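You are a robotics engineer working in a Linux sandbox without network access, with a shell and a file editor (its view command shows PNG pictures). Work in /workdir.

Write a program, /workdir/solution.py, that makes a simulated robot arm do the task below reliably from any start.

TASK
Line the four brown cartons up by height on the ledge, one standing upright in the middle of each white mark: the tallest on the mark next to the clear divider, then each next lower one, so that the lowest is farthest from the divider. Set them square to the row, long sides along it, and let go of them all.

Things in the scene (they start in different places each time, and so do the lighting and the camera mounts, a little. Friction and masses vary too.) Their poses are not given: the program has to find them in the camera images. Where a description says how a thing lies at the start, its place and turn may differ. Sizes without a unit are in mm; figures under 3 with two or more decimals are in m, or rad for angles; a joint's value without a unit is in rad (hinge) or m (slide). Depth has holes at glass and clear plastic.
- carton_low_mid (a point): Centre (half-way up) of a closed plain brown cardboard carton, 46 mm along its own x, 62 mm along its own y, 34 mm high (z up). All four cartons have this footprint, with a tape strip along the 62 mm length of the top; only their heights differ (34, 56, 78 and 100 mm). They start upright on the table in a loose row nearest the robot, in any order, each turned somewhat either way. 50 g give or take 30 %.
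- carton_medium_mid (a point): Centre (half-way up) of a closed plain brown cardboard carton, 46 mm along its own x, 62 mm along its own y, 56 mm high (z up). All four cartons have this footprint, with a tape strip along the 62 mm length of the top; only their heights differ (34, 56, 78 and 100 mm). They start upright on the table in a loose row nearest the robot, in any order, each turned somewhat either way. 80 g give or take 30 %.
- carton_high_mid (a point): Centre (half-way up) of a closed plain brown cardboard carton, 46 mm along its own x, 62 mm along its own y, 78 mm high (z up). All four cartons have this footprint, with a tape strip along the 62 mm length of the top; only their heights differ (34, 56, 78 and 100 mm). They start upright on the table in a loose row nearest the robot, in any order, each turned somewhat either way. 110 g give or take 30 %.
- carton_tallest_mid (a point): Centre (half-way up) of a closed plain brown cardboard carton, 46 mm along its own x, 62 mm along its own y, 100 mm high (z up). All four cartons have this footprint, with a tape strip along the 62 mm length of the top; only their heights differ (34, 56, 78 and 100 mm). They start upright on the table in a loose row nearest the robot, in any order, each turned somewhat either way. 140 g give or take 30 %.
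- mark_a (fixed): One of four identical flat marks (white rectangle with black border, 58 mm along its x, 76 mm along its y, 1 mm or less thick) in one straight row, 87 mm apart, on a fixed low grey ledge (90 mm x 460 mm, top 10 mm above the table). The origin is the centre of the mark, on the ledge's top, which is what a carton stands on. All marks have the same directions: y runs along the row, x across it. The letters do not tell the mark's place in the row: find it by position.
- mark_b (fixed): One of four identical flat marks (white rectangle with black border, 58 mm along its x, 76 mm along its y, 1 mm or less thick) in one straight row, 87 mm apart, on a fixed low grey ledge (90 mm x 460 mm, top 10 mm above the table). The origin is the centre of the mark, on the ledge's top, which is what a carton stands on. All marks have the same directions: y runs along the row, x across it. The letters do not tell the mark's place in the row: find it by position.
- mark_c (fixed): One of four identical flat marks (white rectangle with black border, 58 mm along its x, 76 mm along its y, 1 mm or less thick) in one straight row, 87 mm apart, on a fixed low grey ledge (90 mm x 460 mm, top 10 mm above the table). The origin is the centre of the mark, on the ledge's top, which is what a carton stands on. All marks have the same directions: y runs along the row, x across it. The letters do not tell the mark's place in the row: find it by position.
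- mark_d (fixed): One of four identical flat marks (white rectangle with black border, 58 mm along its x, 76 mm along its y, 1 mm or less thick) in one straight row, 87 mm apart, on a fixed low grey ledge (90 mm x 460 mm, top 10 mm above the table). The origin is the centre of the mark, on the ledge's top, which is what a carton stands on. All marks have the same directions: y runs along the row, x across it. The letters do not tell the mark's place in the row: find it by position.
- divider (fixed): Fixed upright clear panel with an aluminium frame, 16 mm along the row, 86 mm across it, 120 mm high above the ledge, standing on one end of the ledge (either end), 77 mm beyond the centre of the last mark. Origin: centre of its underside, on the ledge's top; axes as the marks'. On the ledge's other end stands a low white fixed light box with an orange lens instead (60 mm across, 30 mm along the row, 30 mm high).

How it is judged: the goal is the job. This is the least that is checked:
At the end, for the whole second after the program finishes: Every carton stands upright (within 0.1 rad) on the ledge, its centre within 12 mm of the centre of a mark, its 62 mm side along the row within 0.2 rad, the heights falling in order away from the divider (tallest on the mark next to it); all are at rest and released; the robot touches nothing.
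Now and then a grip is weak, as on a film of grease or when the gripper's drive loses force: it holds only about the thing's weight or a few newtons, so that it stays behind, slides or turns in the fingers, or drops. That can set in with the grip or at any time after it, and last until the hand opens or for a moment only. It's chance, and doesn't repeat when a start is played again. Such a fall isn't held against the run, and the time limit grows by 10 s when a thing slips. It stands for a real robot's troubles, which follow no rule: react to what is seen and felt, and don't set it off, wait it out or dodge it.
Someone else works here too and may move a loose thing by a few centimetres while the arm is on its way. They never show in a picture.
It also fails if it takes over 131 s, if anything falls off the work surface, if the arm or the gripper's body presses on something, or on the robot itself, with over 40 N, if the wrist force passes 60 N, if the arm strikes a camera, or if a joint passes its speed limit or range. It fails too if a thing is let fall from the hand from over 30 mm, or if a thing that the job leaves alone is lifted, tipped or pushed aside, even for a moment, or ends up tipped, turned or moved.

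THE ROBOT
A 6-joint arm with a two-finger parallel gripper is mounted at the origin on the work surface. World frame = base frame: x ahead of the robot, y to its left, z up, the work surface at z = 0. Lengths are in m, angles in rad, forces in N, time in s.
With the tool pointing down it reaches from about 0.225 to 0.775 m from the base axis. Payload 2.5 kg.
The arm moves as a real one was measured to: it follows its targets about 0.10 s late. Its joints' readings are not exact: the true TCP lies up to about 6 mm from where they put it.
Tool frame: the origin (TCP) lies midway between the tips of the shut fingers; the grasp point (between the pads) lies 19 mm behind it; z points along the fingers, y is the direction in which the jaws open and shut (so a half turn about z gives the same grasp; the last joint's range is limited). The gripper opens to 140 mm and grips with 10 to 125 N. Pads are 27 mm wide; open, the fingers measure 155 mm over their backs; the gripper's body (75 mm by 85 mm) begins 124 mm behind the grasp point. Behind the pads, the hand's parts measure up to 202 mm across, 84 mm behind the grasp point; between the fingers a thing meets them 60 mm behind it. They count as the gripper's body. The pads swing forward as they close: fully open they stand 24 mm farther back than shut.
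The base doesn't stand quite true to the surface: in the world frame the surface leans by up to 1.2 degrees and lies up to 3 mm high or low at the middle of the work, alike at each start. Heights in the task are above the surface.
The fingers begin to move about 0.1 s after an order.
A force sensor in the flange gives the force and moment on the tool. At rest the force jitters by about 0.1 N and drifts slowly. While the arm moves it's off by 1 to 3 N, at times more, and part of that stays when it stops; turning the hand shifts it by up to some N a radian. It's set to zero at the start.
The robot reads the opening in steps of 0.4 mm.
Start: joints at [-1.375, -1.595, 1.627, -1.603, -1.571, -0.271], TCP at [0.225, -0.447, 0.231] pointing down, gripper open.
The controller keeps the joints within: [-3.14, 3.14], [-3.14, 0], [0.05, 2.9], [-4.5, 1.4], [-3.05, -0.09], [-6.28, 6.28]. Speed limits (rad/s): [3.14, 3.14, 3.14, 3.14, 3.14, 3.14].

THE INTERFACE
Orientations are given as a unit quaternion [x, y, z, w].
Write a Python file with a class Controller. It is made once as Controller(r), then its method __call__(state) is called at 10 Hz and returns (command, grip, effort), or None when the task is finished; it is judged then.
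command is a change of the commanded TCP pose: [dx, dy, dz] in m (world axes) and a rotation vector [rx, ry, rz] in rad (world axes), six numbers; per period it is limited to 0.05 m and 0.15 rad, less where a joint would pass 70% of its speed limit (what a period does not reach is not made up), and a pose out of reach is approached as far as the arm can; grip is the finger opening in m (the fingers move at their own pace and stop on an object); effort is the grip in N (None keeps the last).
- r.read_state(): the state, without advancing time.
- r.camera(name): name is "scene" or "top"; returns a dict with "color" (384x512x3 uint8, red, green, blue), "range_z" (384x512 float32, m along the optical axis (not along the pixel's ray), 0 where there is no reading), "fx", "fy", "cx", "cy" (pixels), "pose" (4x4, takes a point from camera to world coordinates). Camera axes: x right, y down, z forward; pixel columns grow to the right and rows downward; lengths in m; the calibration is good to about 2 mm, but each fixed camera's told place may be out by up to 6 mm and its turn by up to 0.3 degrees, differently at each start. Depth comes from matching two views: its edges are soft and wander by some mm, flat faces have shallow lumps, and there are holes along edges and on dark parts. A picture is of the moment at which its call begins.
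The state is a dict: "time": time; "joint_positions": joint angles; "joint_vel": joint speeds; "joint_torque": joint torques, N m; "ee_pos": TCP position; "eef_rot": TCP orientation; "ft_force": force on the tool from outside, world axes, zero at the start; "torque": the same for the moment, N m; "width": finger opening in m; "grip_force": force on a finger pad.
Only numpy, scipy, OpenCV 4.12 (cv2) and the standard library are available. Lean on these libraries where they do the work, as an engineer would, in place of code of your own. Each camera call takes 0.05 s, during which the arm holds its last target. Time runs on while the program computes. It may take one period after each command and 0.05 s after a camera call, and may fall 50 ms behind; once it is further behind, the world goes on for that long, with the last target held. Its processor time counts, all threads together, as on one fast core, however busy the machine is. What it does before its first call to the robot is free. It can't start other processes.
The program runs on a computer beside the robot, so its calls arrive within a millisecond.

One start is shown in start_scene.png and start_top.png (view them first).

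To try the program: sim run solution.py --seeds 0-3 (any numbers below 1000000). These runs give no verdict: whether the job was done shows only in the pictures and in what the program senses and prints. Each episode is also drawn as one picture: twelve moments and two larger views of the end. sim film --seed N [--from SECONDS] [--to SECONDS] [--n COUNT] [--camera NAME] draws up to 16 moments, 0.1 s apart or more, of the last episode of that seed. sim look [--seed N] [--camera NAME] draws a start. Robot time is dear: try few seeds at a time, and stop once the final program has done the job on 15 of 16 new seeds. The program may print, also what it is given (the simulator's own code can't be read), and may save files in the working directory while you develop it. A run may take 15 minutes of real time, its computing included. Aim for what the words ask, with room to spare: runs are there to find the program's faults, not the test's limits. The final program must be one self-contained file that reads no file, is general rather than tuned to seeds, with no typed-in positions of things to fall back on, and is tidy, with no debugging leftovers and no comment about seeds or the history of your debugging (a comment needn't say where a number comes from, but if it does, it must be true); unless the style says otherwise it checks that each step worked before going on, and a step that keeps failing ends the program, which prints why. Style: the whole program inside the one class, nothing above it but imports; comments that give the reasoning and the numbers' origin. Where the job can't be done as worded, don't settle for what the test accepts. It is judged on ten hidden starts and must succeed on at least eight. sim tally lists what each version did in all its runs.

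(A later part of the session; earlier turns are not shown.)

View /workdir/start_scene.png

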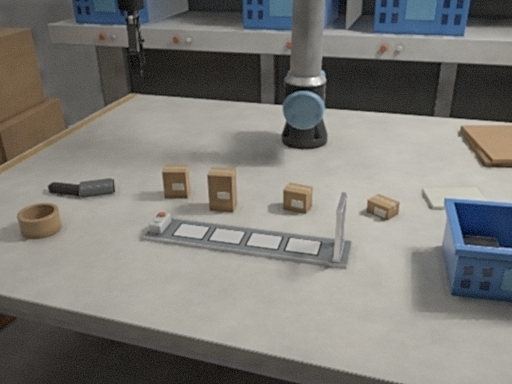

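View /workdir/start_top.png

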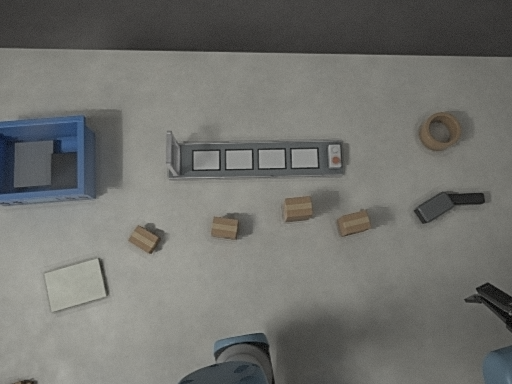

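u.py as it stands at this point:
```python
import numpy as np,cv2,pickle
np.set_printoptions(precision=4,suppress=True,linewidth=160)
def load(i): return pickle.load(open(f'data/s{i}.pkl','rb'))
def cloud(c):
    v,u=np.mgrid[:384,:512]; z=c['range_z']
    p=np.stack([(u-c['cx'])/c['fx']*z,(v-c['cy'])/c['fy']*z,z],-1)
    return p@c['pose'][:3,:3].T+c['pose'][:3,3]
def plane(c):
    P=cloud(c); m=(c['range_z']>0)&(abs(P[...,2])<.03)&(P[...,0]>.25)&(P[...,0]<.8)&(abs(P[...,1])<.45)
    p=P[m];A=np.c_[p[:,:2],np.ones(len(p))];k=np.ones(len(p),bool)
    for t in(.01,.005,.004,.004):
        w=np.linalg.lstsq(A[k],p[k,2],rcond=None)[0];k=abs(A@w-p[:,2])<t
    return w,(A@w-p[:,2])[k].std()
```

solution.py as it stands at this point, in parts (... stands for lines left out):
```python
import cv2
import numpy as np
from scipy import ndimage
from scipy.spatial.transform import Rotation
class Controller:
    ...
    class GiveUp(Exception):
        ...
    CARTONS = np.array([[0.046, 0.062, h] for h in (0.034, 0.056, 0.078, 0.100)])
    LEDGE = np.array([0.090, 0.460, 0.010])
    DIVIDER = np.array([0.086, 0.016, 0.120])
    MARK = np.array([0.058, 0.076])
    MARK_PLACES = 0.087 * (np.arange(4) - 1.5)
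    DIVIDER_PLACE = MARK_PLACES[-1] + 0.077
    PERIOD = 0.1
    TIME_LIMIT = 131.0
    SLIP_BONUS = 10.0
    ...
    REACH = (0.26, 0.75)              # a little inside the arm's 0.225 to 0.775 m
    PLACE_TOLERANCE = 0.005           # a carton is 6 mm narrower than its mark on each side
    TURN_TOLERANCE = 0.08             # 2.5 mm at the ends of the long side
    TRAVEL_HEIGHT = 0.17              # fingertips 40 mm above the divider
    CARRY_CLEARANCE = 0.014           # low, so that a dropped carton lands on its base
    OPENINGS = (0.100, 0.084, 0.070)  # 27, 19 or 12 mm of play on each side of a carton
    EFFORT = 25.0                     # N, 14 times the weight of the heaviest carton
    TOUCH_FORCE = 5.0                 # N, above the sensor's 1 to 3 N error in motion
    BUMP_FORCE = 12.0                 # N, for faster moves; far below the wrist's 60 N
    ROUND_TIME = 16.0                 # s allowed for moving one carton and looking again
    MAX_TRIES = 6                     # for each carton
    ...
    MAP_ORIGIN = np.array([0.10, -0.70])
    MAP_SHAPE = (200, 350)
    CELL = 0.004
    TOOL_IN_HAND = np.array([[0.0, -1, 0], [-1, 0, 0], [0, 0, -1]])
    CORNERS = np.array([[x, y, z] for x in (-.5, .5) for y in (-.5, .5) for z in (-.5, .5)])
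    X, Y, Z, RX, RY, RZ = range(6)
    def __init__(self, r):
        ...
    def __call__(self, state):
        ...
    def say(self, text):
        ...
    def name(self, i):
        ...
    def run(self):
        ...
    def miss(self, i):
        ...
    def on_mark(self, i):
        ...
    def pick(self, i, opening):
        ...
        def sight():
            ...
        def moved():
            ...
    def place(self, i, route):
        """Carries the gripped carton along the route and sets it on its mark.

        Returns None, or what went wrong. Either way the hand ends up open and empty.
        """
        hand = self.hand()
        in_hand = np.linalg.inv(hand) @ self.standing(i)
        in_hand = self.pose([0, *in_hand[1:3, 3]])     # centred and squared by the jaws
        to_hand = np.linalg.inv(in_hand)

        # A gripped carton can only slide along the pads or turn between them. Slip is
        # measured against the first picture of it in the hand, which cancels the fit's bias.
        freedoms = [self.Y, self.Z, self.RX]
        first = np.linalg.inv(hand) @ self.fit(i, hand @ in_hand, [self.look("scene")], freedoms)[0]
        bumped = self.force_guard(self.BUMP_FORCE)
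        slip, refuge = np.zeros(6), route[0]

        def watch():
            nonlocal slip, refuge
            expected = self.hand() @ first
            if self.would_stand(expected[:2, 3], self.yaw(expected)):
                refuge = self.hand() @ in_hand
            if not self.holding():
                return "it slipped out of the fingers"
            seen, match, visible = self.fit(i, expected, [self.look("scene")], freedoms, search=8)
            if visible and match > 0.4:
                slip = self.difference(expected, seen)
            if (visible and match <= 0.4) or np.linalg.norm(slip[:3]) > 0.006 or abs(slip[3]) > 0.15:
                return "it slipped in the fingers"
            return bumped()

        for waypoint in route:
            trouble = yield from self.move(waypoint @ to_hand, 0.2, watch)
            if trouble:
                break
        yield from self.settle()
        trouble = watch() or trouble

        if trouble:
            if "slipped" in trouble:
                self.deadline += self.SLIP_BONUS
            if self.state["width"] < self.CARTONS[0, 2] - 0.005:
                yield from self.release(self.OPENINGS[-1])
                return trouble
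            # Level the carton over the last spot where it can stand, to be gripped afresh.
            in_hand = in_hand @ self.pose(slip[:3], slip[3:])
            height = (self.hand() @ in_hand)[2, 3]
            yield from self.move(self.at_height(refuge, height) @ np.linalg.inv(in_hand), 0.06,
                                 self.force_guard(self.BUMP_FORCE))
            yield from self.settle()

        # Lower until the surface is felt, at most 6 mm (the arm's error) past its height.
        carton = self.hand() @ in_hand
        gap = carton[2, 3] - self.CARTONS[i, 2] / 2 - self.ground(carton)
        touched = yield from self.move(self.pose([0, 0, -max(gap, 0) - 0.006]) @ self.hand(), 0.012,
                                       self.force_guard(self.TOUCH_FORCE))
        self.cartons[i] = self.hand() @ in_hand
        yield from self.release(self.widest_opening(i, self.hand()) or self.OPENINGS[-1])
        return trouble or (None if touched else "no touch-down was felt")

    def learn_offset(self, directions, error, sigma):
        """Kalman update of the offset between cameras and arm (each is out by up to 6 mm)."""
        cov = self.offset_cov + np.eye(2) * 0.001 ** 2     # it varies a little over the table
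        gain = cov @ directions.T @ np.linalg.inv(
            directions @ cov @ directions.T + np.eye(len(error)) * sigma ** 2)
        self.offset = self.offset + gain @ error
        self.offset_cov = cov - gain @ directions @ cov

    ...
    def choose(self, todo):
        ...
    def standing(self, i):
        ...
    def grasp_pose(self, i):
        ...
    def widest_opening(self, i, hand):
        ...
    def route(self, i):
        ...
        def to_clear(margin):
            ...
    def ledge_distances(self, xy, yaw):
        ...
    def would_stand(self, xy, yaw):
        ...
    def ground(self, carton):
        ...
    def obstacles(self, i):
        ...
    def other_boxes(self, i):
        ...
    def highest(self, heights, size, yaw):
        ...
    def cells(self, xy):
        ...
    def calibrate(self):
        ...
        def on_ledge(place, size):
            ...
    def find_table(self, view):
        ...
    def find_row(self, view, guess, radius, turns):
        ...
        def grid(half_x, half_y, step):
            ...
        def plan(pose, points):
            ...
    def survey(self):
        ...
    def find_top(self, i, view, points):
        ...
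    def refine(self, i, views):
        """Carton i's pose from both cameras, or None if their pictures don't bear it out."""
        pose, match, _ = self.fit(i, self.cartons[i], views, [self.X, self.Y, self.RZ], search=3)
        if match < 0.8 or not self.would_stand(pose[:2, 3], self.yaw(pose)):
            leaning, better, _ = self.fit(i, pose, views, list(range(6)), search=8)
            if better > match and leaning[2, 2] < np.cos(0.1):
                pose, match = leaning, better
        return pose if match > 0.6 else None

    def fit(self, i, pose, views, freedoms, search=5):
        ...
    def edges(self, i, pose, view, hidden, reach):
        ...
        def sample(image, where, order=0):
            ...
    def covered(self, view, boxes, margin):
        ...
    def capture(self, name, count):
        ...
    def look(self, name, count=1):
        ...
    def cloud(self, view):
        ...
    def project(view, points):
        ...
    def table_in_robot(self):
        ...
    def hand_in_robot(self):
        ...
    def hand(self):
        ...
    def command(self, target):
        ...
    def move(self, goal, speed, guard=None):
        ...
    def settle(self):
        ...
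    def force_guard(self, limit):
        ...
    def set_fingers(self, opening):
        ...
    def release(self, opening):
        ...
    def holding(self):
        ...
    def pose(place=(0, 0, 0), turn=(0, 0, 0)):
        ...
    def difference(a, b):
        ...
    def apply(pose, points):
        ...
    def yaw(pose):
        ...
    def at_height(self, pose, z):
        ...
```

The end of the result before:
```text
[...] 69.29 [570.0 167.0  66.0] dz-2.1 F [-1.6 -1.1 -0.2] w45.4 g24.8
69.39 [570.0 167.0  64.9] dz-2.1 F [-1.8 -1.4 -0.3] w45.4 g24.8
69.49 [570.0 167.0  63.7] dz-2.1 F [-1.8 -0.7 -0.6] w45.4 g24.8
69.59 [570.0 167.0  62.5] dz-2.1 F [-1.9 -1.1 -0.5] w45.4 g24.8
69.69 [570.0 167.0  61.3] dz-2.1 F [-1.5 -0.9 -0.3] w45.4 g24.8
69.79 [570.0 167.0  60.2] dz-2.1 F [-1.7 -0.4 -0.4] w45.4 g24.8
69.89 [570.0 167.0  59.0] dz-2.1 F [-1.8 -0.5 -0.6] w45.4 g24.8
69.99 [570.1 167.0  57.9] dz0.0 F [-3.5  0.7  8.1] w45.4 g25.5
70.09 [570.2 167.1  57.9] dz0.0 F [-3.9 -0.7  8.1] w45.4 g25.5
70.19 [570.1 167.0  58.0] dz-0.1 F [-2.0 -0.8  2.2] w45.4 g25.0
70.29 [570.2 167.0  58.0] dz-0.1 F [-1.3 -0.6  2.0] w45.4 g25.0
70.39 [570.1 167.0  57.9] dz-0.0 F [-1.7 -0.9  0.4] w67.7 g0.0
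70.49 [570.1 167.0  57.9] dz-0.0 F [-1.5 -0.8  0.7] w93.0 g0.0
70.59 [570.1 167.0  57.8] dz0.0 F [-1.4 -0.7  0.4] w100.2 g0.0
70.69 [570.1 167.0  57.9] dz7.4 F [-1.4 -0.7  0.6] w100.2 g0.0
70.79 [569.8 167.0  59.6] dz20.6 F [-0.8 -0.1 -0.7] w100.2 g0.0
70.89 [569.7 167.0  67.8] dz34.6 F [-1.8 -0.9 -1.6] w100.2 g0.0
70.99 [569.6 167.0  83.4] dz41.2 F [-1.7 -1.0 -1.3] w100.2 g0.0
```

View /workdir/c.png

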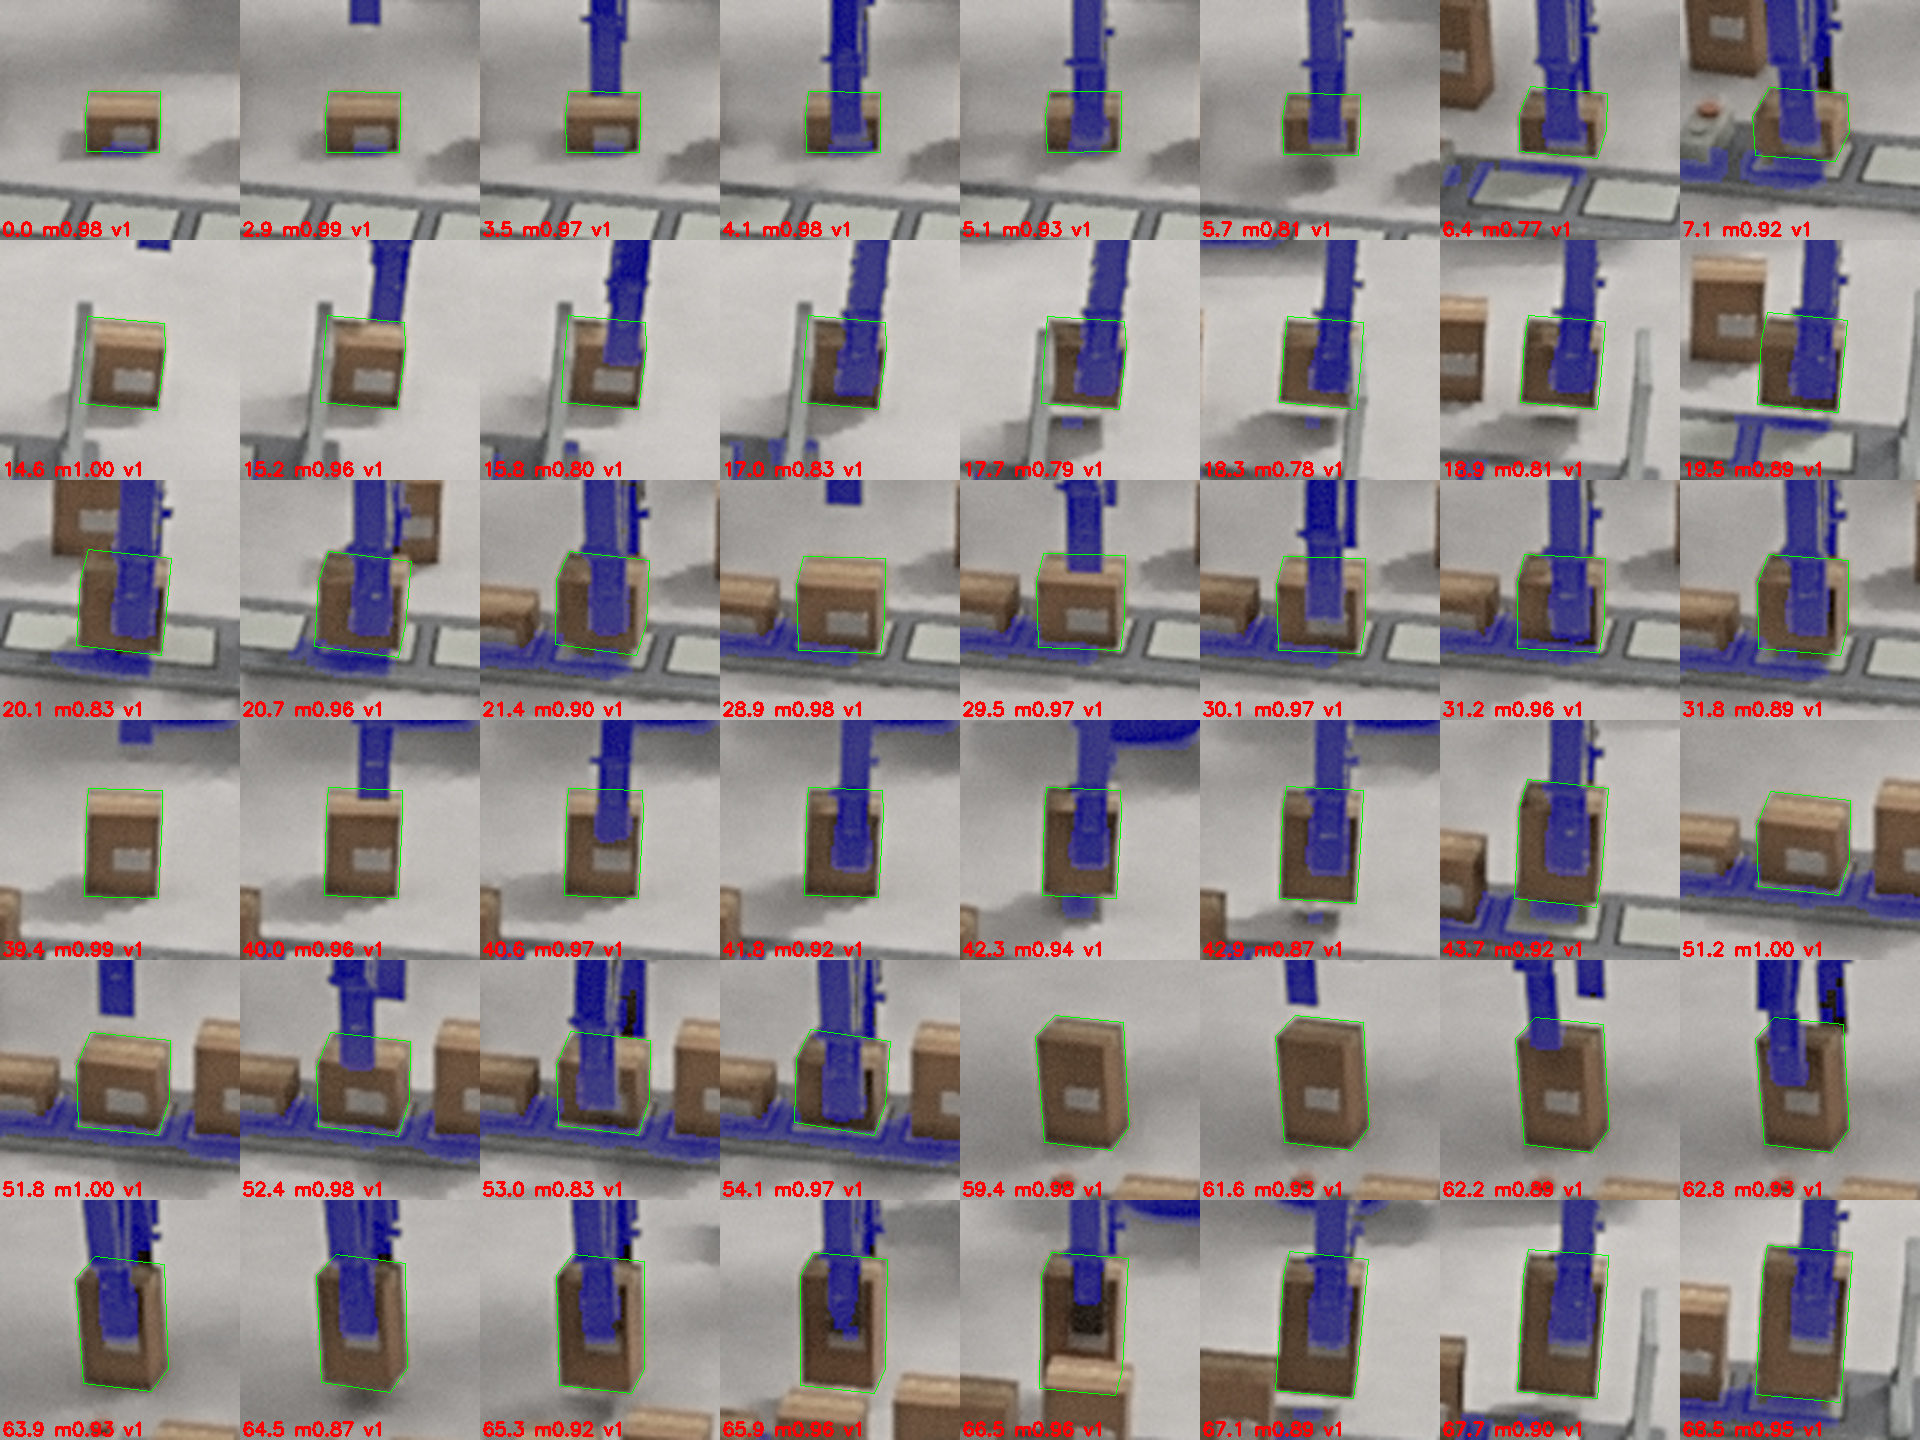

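```bash
cd /workdir; cat > pk.py <<'E'
from u import *
import sys
for tag in sys.argv[1:]:
    log,fits,_=pickle.load(open(f'data/log{tag}.pkl','rb'));print(tag)
    for st,t,g in log:
        if np.linalg.norm(st['ft_force'])>9: print('  %.2f'%st['time'],st['ee_pos'],st['ft_force'].round(1),st['width'],g)
    for a,b in zip(fits,fits[1:]+[None]):
        if len(a[2])==3:
            if 'f' not in dir() or f is None: f=a;L=[]
            else: L.append(np.r_[a[3][1:4]*[1e3,1e3,1],a[4],a[5]])
            if b is None or len(b[2])==2:
                L=np.array(L);print(' carry',a[1],'%.1f'%a[0],'first',(f[3][1:4]*[1e3,1e3,1]).round(2),'last',L[-1,:3].round(2),'max',abs(L[:,:3]).max(0).round(2),'minmatch/vis',L[:,3:].min(0).round(2));f=None
E
python3 pk.py 7938 3769
```

```text
7938
  8.78 [0.6468 0.0479 0.0269] [ 2.1 -1.9  9.8] 0.044604000000000005 0.0
  19.39 [0.6441 0.0542 0.0269] [ 1.  -2.3 10.5] 0.044604000000000005 0.0
  29.48 [0.643  0.0548 0.0307] [ 3.2 -0.7  9. ] 0.044226 0.0
  29.58 [0.6432 0.0548 0.0306] [ 2.1 -1.3  9.2] 0.044226 0.0
  41.47 [ 0.6279 -0.0306  0.0266] [ 2.7 -1.3  9.9] 0.045360000000000004 0.0
  67.96 [ 0.5989 -0.2015  0.0635] [ 1.7 -2.1 11. ] 0.045360000000000004 0.0
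  77.56 [ 0.6009 -0.2042  0.0621] [ 2.2 -0.8 10.1] 0.045738 0.0
  77.66 [ 0.6009 -0.2042  0.0621] [ 1.2 -0.4  9.2] 0.045738 0.0
 carry 0 7.4 first [-1.4  -2.24 -0.04] last [-0.66 -0.83  0.01] max [0.66 0.95 0.05] minmatch/vis [0.69 1.  ]
 carry 0 18.0 first [-1.48 -0.08  0.02] last [ 0.65  0.42 -0.03] max [0.78 0.47 0.08] minmatch/vis [0.7 1. ]
 carry 0 28.4 first [-1.63  1.24  0.09] last [ 0.86 -2.72 -0.06] max [0.86 2.95 0.09] minmatch/vis [0.71 1.  ]
 carry 1 40.1 first [ 0.42 -0.39 -0.  ] last [ 0.44  0.72 -0.04] max [0.94 3.06 0.06] minmatch/vis [0.8 1. ]
 carry 2 51.7 first [ 1.84  0.51 -0.01] last [ 0.65 -1.25  0.02] max [0.65 2.6  0.03] minmatch/vis [0.82 1.  ]
 carry 3 66.7 first [-0.67 -1.27  0.01] last [-2.8  -0.07 -0.03] max [2.8  2.38 0.06] minmatch/vis [0.8 0. ]
 carry 3 76.2 first [ 0.91 -0.27  0.04] last [-1.36 -1.65 -0.06] max [1.95 1.86 0.06] minmatch/vis [0.8 1. ]
3769
  8.58 [ 0.6146 -0.0915  0.0227] [-11.6   3.   23.5] 0.044604000000000005 0.0
  8.68 [ 0.6147 -0.0915  0.0228] [-7.8  1.4 14.8] 0.044604000000000005 0.0
  22.78 [ 0.5984 -0.0033  0.0237] [-7.9  0.1 18.6] 0.045738 0.0
  22.88 [ 0.5987 -0.0033  0.0238] [-5.3  0.1 12.9] 0.045738 0.0
  33.44 [ 0.5966 -0.0041  0.0232] [-5.6  0.8 11.9] 0.046116000000000004 0.0
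  33.54 [ 0.5968 -0.0041  0.0232] [-5.8  0.6 10.6] 0.046116000000000004 0.0
  45.52 [0.5839 0.081  0.0366] [-10.7   0.6  23.4] 0.045360000000000004 0.0
  45.62 [0.5839 0.081  0.0366] [-9.4 -0.1 17.3] 0.045360000000000004 0.0
  56.08 [ 0.5977 -0.0046  0.0232] [-6.2  0.8 13.1] 0.045360000000000004 0.0
  56.18 [ 0.5979 -0.0046  0.0232] [-5.7  0.5 10.4] 0.045360000000000004 0.0
  70.09 [0.5702 0.1671 0.0579] [-3.9 -0.7  8.1] 0.045360000000000004 0.0
 carry 0 7.1 first [ 0.8  -2.15 -0.01] last [0.2  0.09 0.03] max [0.43 1.93 0.03] minmatch/vis [0.77 1.  ]
 carry 1 21.4 first [-1.43 -0.63  0.02] last [-0.12 -2.84 -0.06] max [2.29 3.27 0.07] minmatch/vis [0.71 1.  ]
 carry 1 32.1 first [ 0.02 -1.8  -0.02] last [0.66 0.88 0.  ] max [0.66 0.88 0.01] minmatch/vis [0.89 1.  ]
 carry 2 44.1 first [ 0.55 -0.29 -0.01] last [-0.71 -2.2  -0.02] max [0.71 2.6  0.02] minmatch/vis [0.87 1.  ]
 carry 1 54.7 first [ 0.46  0.72 -0.07] last [-0.36 -2.63  0.03] max [0.37 2.69 0.03] minmatch/vis [0.91 1.  ]
 carry 3 68.5 first [ 2.16  1.29 -0.01] last [-1.66 -3.13  0.01] max [2.11 3.71 0.02] minmatch/vis [0.87 1.  ]
```

```bash
cd /workdir; cat > ed.py <<'E'
s=open('solution.py').read()
def rep(a,b):
    global s
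    assert s.count(a)==1,a
    s=s.replace(a,b);open('solution.py','w').write(s)
def between(a,b,new):
    i=s.index(a);j=s.index(b,i);rep(s[i:j],new)
E
python3 - <<'E'
from ed import *
between("        # Lower until the surface is felt","        self.cartons[i] = self.hand() @ in_hand","""        touched = yield from self.lower(i, self.hand() @ in_hand)
""")
rep("        self.cartons[i] = self.hand() @ in_hand\n","")
rep("    def learn_offset(",'''    def lower(self, i, carton):
        """Lowers the held carton until the surface is felt; returns whether it was.

        The contact is stiff (some 15 N a millimetre, as measured), so the hand creeps from
        4 mm above the surface to at most 6 mm, the arm's error, past it.
        """
        hand = self.hand()
        gap = max(carton[2, 3] - self.CARTONS[i, 2] / 2 - self.ground(carton), 0.004)
        touch = self.force_guard(self.TOUCH_FORCE)
        for drop, speed in ((gap - 0.004, 0.012), (gap + 0.006, 0.006)):
            if (yield from self.move(self.pose([0, 0, -drop]) @ hand, speed, touch)):
                return True
        return False

    def learn_offset(''')
rep("        if match < 0.8 or not self.would_stand(pose[:2, 3], self.yaw(pose)):\n","        if not self.would_stand(pose[:2, 3], self.yaw(pose)):     # it may lean on the ledge's edge\n")
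E
python3 - <<'E'
s=open('/workdir/tail.txt').read()
s=s.replace("        super().survey()\n","        super().survey()\n        s.ims.append((s.lastviews,dict(s.cartons),s.goals,s.row,s.divider))\n")
s+="""    def refine(s,i,views):
        s.lastviews=views;return super().refine(i,views)
"""
open('/workdir/tail.txt','w').write(s)
E
cat solution.py tail.txt > dev.py; sim run dev.py --seeds 2-7 | grep -v learn
```

```text
seed 2: stopped at 82.22 s: the program stopped with an error, or used up its computing time (82.22 s, 1.52 s of it while the program computed)
  peaks (forces smoothed over 0.04 s; joint_speed as a share of its limit): {'wrist_N': 9.87, 'joint_speed': 0.58}; upsets: ['carton_low was moved 19 mm at 1.8 s']
  printed:
    Traceback (most recent call last):
      File "/workdir/dev.py", line 747, in __call__
        if o is None: pickle.dump((s.log,s.fits,s.ims),open(f'/workdir/data/log{s.tag}.pkl','wb'))
                      ~~~~~~~~~~~^^^^^^^^^^^^^^^^^^^^^^^^^^^^^^^^^^^^^^^^^^^^^^^^^^^^^^^^^^^^^^^^^
    OSError: [Errno 27] File too large
       survey {}
    tag 5055
    [  2.7 s] the 34 mm carton: it has been moved
       survey {}
    [ 16.6 s] the 34 mm carton: set down
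       survey {0: ([6.7, 1.2], [-0.02])}
    [ 27.8 s] the 34 mm carton: set down
       survey {0: ([-1.4, 0.1], [0.0])}
    [ 41.5 s] the 56 mm carton: set down
       survey {0: ([-1.3, -0.0], [-0.01]), 1: ([-0.6, 0.1], [0.01])}
    [ 53.6 s] the 78 mm carton: set down
       survey {0: ([-1.3, -0.1], [-0.01]), 1: ([-1.0, -1.0], [-0.03]), 2: ([-1.1, 1.1], [-0.01])}
    [ 69.4 s] the 100 mm carton: it slipped in the fingers
       survey {0: ([-1.5, -0.1], [-0.01]), 1: ([-1.0, -1.0], [-0.02]), 2: ([-0.9, 0.0], [0.01]), 3: ([-7.4, 1.3], [-0.03])}
    [ 79.6 s] the 100 mm carton: set down
       survey {0: ([-1.5, 0.1], [-0.0]), 1: ([-0.8, -1.0], [-0.01]), 2: ([-0.9, 0.1], [0.01]), 3: ([-0.7, 0.1], [0.0])}
    [ 82.0 s] done: all cartons seen within 1.5 mm of their marks
seed 3: stopped at 61.18 s: the program stopped with an error, or used up its computing time (61.18 s, 1.08 s of it while the program computed)
  peaks (forces smoothed over 0.04 s; joint_speed as a share of its limit): {'wrist_N': 9.69, 'joint_speed': 0.63}; upsets: ['carton_low was moved 25 mm at 2.3 s']
  printed:
    Traceback (most recent call last):
      File "/workdir/dev.py", line 747, in __call__
        if o is None: pickle.dump((s.log,s.fits,s.ims),open(f'/workdir/data/log{s.tag}.pkl','wb'))
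                      ~~~~~~~~~~~^^^^^^^^^^^^^^^^^^^^^^^^^^^^^^^^^^^^^^^^^^^^^^^^^^^^^^^^^^^^^^^^^
    OSError: [Errno 27] File too large
       survey {}
    tag 3504
    [  3.5 s] the 34 mm carton: it has been moved
       survey {}
    [ 18.8 s] the 34 mm carton: set down
       survey {0: ([-0.1, -4.5], [-0.02])}
    [ 32.5 s] the 56 mm carton: set down
       survey {0: ([-0.2, -3.8], [-0.05]), 1: ([1.7, -0.3], [-0.05])}
    [ 45.2 s] the 78 mm carton: set down
       survey {0: ([-0.1, -3.9], [-0.05]), 1: ([2.0, -1.1], [-0.01]), 2: ([-0.3, -0.8], [0.02])}
    [ 58.3 s] the 100 mm carton: set down
       survey {0: ([-0.2, -4.0], [-0.05]), 1: ([2.2, -1.1], [-0.01]), 2: ([0.2, -0.2], [0.04]), 3: ([2.5, 2.0], [0.03])}
    [ 61.0 s] done: all cartons seen within 4.0 mm of their marks
seed 4: ran (16.48 s, 0.43 s of it while the program computed)
  peaks (forces smoothed over 0.04 s; joint_speed as a share of its limit): {'wrist_N': 9.27, 'joint_speed': 0.52}
  printed:
       survey {}
    tag 2156
    [ 11.6 s] the 34 mm carton: set down
    [ 14.5 s] giving up: can't see the 34 mm carton standing; it may have toppled
seed 5: stopped at 67.49 s: the program stopped with an error, or used up its computing time (67.49 s, 1.04 s of it while the program computed)
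  peaks (forces smoothed over 0.04 s; joint_speed as a share of its limit): {'wrist_N': 13.78, 'joint_speed': 0.63}
  printed:
    Traceback (most recent call last):
      File "/workdir/dev.py", line 747, in __call__
        if o is None: pickle.dump((s.log,s.fits,s.ims),open(f'/workdir/data/log{s.tag}.pkl','wb'))
                      ~~~~~~~~~~~^^^^^^^^^^^^^^^^^^^^^^^^^^^^^^^^^^^^^^^^^^^^^^^^^^^^^^^^^^^^^^^^^
    OSError: [Errno 27] File too large
       survey {}
    tag 3654
    [ 11.6 s] the 34 mm carton: set down
       survey {0: ([2.5, 0.0], [0.01])}
    [ 24.8 s] the 56 mm carton: set down
       survey {0: ([2.6, -0.2], [0.0]), 1: ([-0.9, -0.3], [0.06])}
    [ 38.5 s] the 78 mm carton: set down
       survey {0: ([2.5, -0.2], [0.0]), 1: ([-0.5, -0.1], [0.08]), 2: ([-0.7, 1.4], [0.05])}
    [ 49.7 s] the 56 mm carton: set down
       survey {0: ([2.3, -0.4], [-0.02]), 1: ([1.5, 0.3], [0.06]), 2: ([-0.7, 1.6], [0.05])}
    [ 64.9 s] the 100 mm carton: set down
       survey {0: ([2.4, -0.4], [-0.03]), 1: ([1.5, 0.0], [0.05]), 2: ([-0.9, -0.2], [-0.0]), 3: ([-3.4, -3.0], [-0.06])}
    [ 67.3 s] done: all cartons seen within 4.5 mm of their marks
seed 6: stopped at 109.76 s: the program stopped with an error, or used up its computing time (109.76 s, 1.61 s of it while the program computed)
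  peaks (forces smoothed over 0.04 s; joint_speed as a share of its limit): {'wrist_N': 12.03, 'joint_speed': 0.64}
  printed:
    Traceback (most recent call last):
      File "/workdir/dev.py", line 747, in __call__
        if o is None: pickle.dump((s.log,s.fits,s.ims),open(f'/workdir/data/log{s.tag}.pkl','wb'))
                      ~~~~~~~~~~~^^^^^^^^^^^^^^^^^^^^^^^^^^^^^^^^^^^^^^^^^^^^^^^^^^^^^^^^^^^^^^^^^
    OSError: [Errno 27] File too large
       survey {}
    tag 6329
    [ 10.7 s] the 34 mm carton: set down
       survey {0: ([3.5, -0.4], [0.0])}
    [ 25.3 s] the 56 mm carton: set down
       survey {0: ([2.7, -0.2], [-0.01]), 1: ([-0.1, -3.3], [-0.04])}
    [ 37.8 s] the 78 mm carton: set down
       survey {0: ([2.8, -0.2], [-0.01]), 1: ([-0.6, -2.4], [-0.05]), 2: ([0.2, 0.1], [0.01])}
    [ 51.7 s] the 100 mm carton: set down
       survey {0: ([3.4, -0.0], [0.01]), 1: ([-0.6, -2.6], [-0.04]), 2: ([-0.0, 1.9], [-0.08]), 3: ([1.8, 0.8], [-0.05])}
    [ 62.5 s] the 78 mm carton: set down
       survey {0: ([3.3, -0.3], [-0.0]), 1: ([-0.5, -2.4], [-0.05]), 2: ([-0.1, -2.0], [0.13]), 3: ([2.0, 1.9], [0.03])}
    [ 73.5 s] the 78 mm carton: set down
       survey {0: ([3.1, -0.1], [-0.0]), 1: ([-0.3, -2.3], [-0.06]), 2: ([0.3, 2.4], [-0.11]), 3: ([2.1, 0.9], [-0.05])}
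    [ 84.6 s] the 78 mm carton: it slipped in the fingers
       survey {0: ([3.3, 0.0], [0.0]), 1: ([-0.5, -2.6], [-0.04]), 2: ([0.4, 1.3], [-0.13]), 3: ([2.1, 0.9], [-0.05])}
    [ 96.1 s] the 78 mm carton: it slipped in the fingers
       survey {0: ([3.2, 0.0], [0.0]), 1: ([-0.1, -3.4], [-0.01]), 2: ([1.0, 6.5], [-0.06]), 3: ([2.1, 0.4], [-0.09])}
    [107.0 s] the 78 mm carton: set down
       survey {0: ([3.1, -0.1], [-0.01]), 1: ([-0.3, -2.4], [-0.05]), 2: ([2.9, -1.4], [0.1]), 3: ([1.9, 1.9], [0.03])}
    [109.6 s] giving up: the 78 mm carton is off its mark after 6 tries
seed 7: stopped at 123.98 s: the program stopped with an error, or used up its computing time (123.98 s, 2.28 s of it while the program computed)
  peaks (forces smoothed over 0.04 s; joint_speed as a share of its limit): {'wrist_N': 10.6, 'joint_speed': 0.67}
  printed:
    Traceback (most recent call last):
      File "/workdir/dev.py", line 747, in __call__
        if o is None: pickle.dump((s.log,s.fits,s.ims),open(f'/workdir/data/log{s.tag}.pkl','wb'))
                      ~~~~~~~~~~~^^^^^^^^^^^^^^^^^^^^^^^^^^^^^^^^^^^^^^^^^^^^^^^^^^^^^^^^^^^^^^^^^
    OSError: [Errno 27] File too large
       survey {}
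    tag 1539
    [ 10.9 s] the 34 mm carton: set down
       survey {0: ([3.1, -1.9], [-0.0])}
    [ 25.1 s] the 56 mm carton: set down
       survey {0: ([3.1, -1.3], [0.02]), 1: ([-0.3, -3.7], [-0.0])}
    [ 38.5 s] the 100 mm carton: set down
       survey {0: ([3.8, 1.0], [-0.02]), 1: ([0.2, -3.6], [0.01]), 3: ([3.3, 0.9], [0.08])}
    [ 52.4 s] the 78 mm carton: set down
       survey {0: ([3.7, 1.1], [0.0]), 1: ([0.4, -4.1], [0.02]), 2: ([0.4, -0.3], [0.11]), 3: ([3.0, 0.8], [0.08])}
    [ 63.7 s] the 78 mm carton: set down
       survey {0: ([3.2, -1.7], [-0.0]), 1: ([0.4, -4.1], [0.02]), 2: ([-0.1, 0.4], [-0.12]), 3: ([3.5, 1.1], [0.09])}
    [ 75.1 s] the 78 mm carton: set down
       survey {0: ([3.1, -2.3], [0.02]), 1: ([0.2, -4.2], [0.01]), 2: ([2.7, -0.1], [0.13]), 3: ([3.2, 0.8], [0.07])}
    [ 86.4 s] the 78 mm carton: set down
       survey {0: ([3.0, -2.2], [0.02]), 1: ([0.4, -4.2], [0.02]), 2: ([-1.5, -0.1], [-0.09]), 3: ([3.3, 1.0], [0.09])}
    [ 98.3 s] the 78 mm carton: no touch-down was felt
       survey {0: ([3.2, 0.2], [-0.01]), 1: ([0.3, -4.2], [0.01]), 2: ([3.9, -0.1], [0.11]), 3: ([3.2, 0.9], [0.07])}
    [109.8 s] the 78 mm carton: set down
       survey {0: ([3.1, -0.8], [0.02]), 1: ([0.3, -4.1], [0.02]), 2: ([3.0, 0.1], [-0.0]), 3: ([3.5, 1.1], [0.09])}
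    [121.0 s] the 100 mm carton: set down
       survey {0: ([3.1, -2.5], [0.01]), 1: ([0.2, -4.3], [0.01]), 2: ([2.1, 1.3], [-0.12]), 3: ([-1.0, -1.4], [-0.05])}
    [123.8 s] giving up: no time left to put the 78 mm carton on its mark
seed 2 drawn, picture: /workdir/pics/film_16_2.png
seed 3 drawn, picture: /workdir/pics/film_16_3.png
seed 4 drawn, picture: /workdir/pics/film_16_4.png
seed 5 drawn, picture: /workdir/pics/film_16_5.png
seed 6 drawn, picture: /workdir/pics/film_16_6.png
seed 7 drawn, picture: /workdir/pics/film_16_7.png
6 run
```

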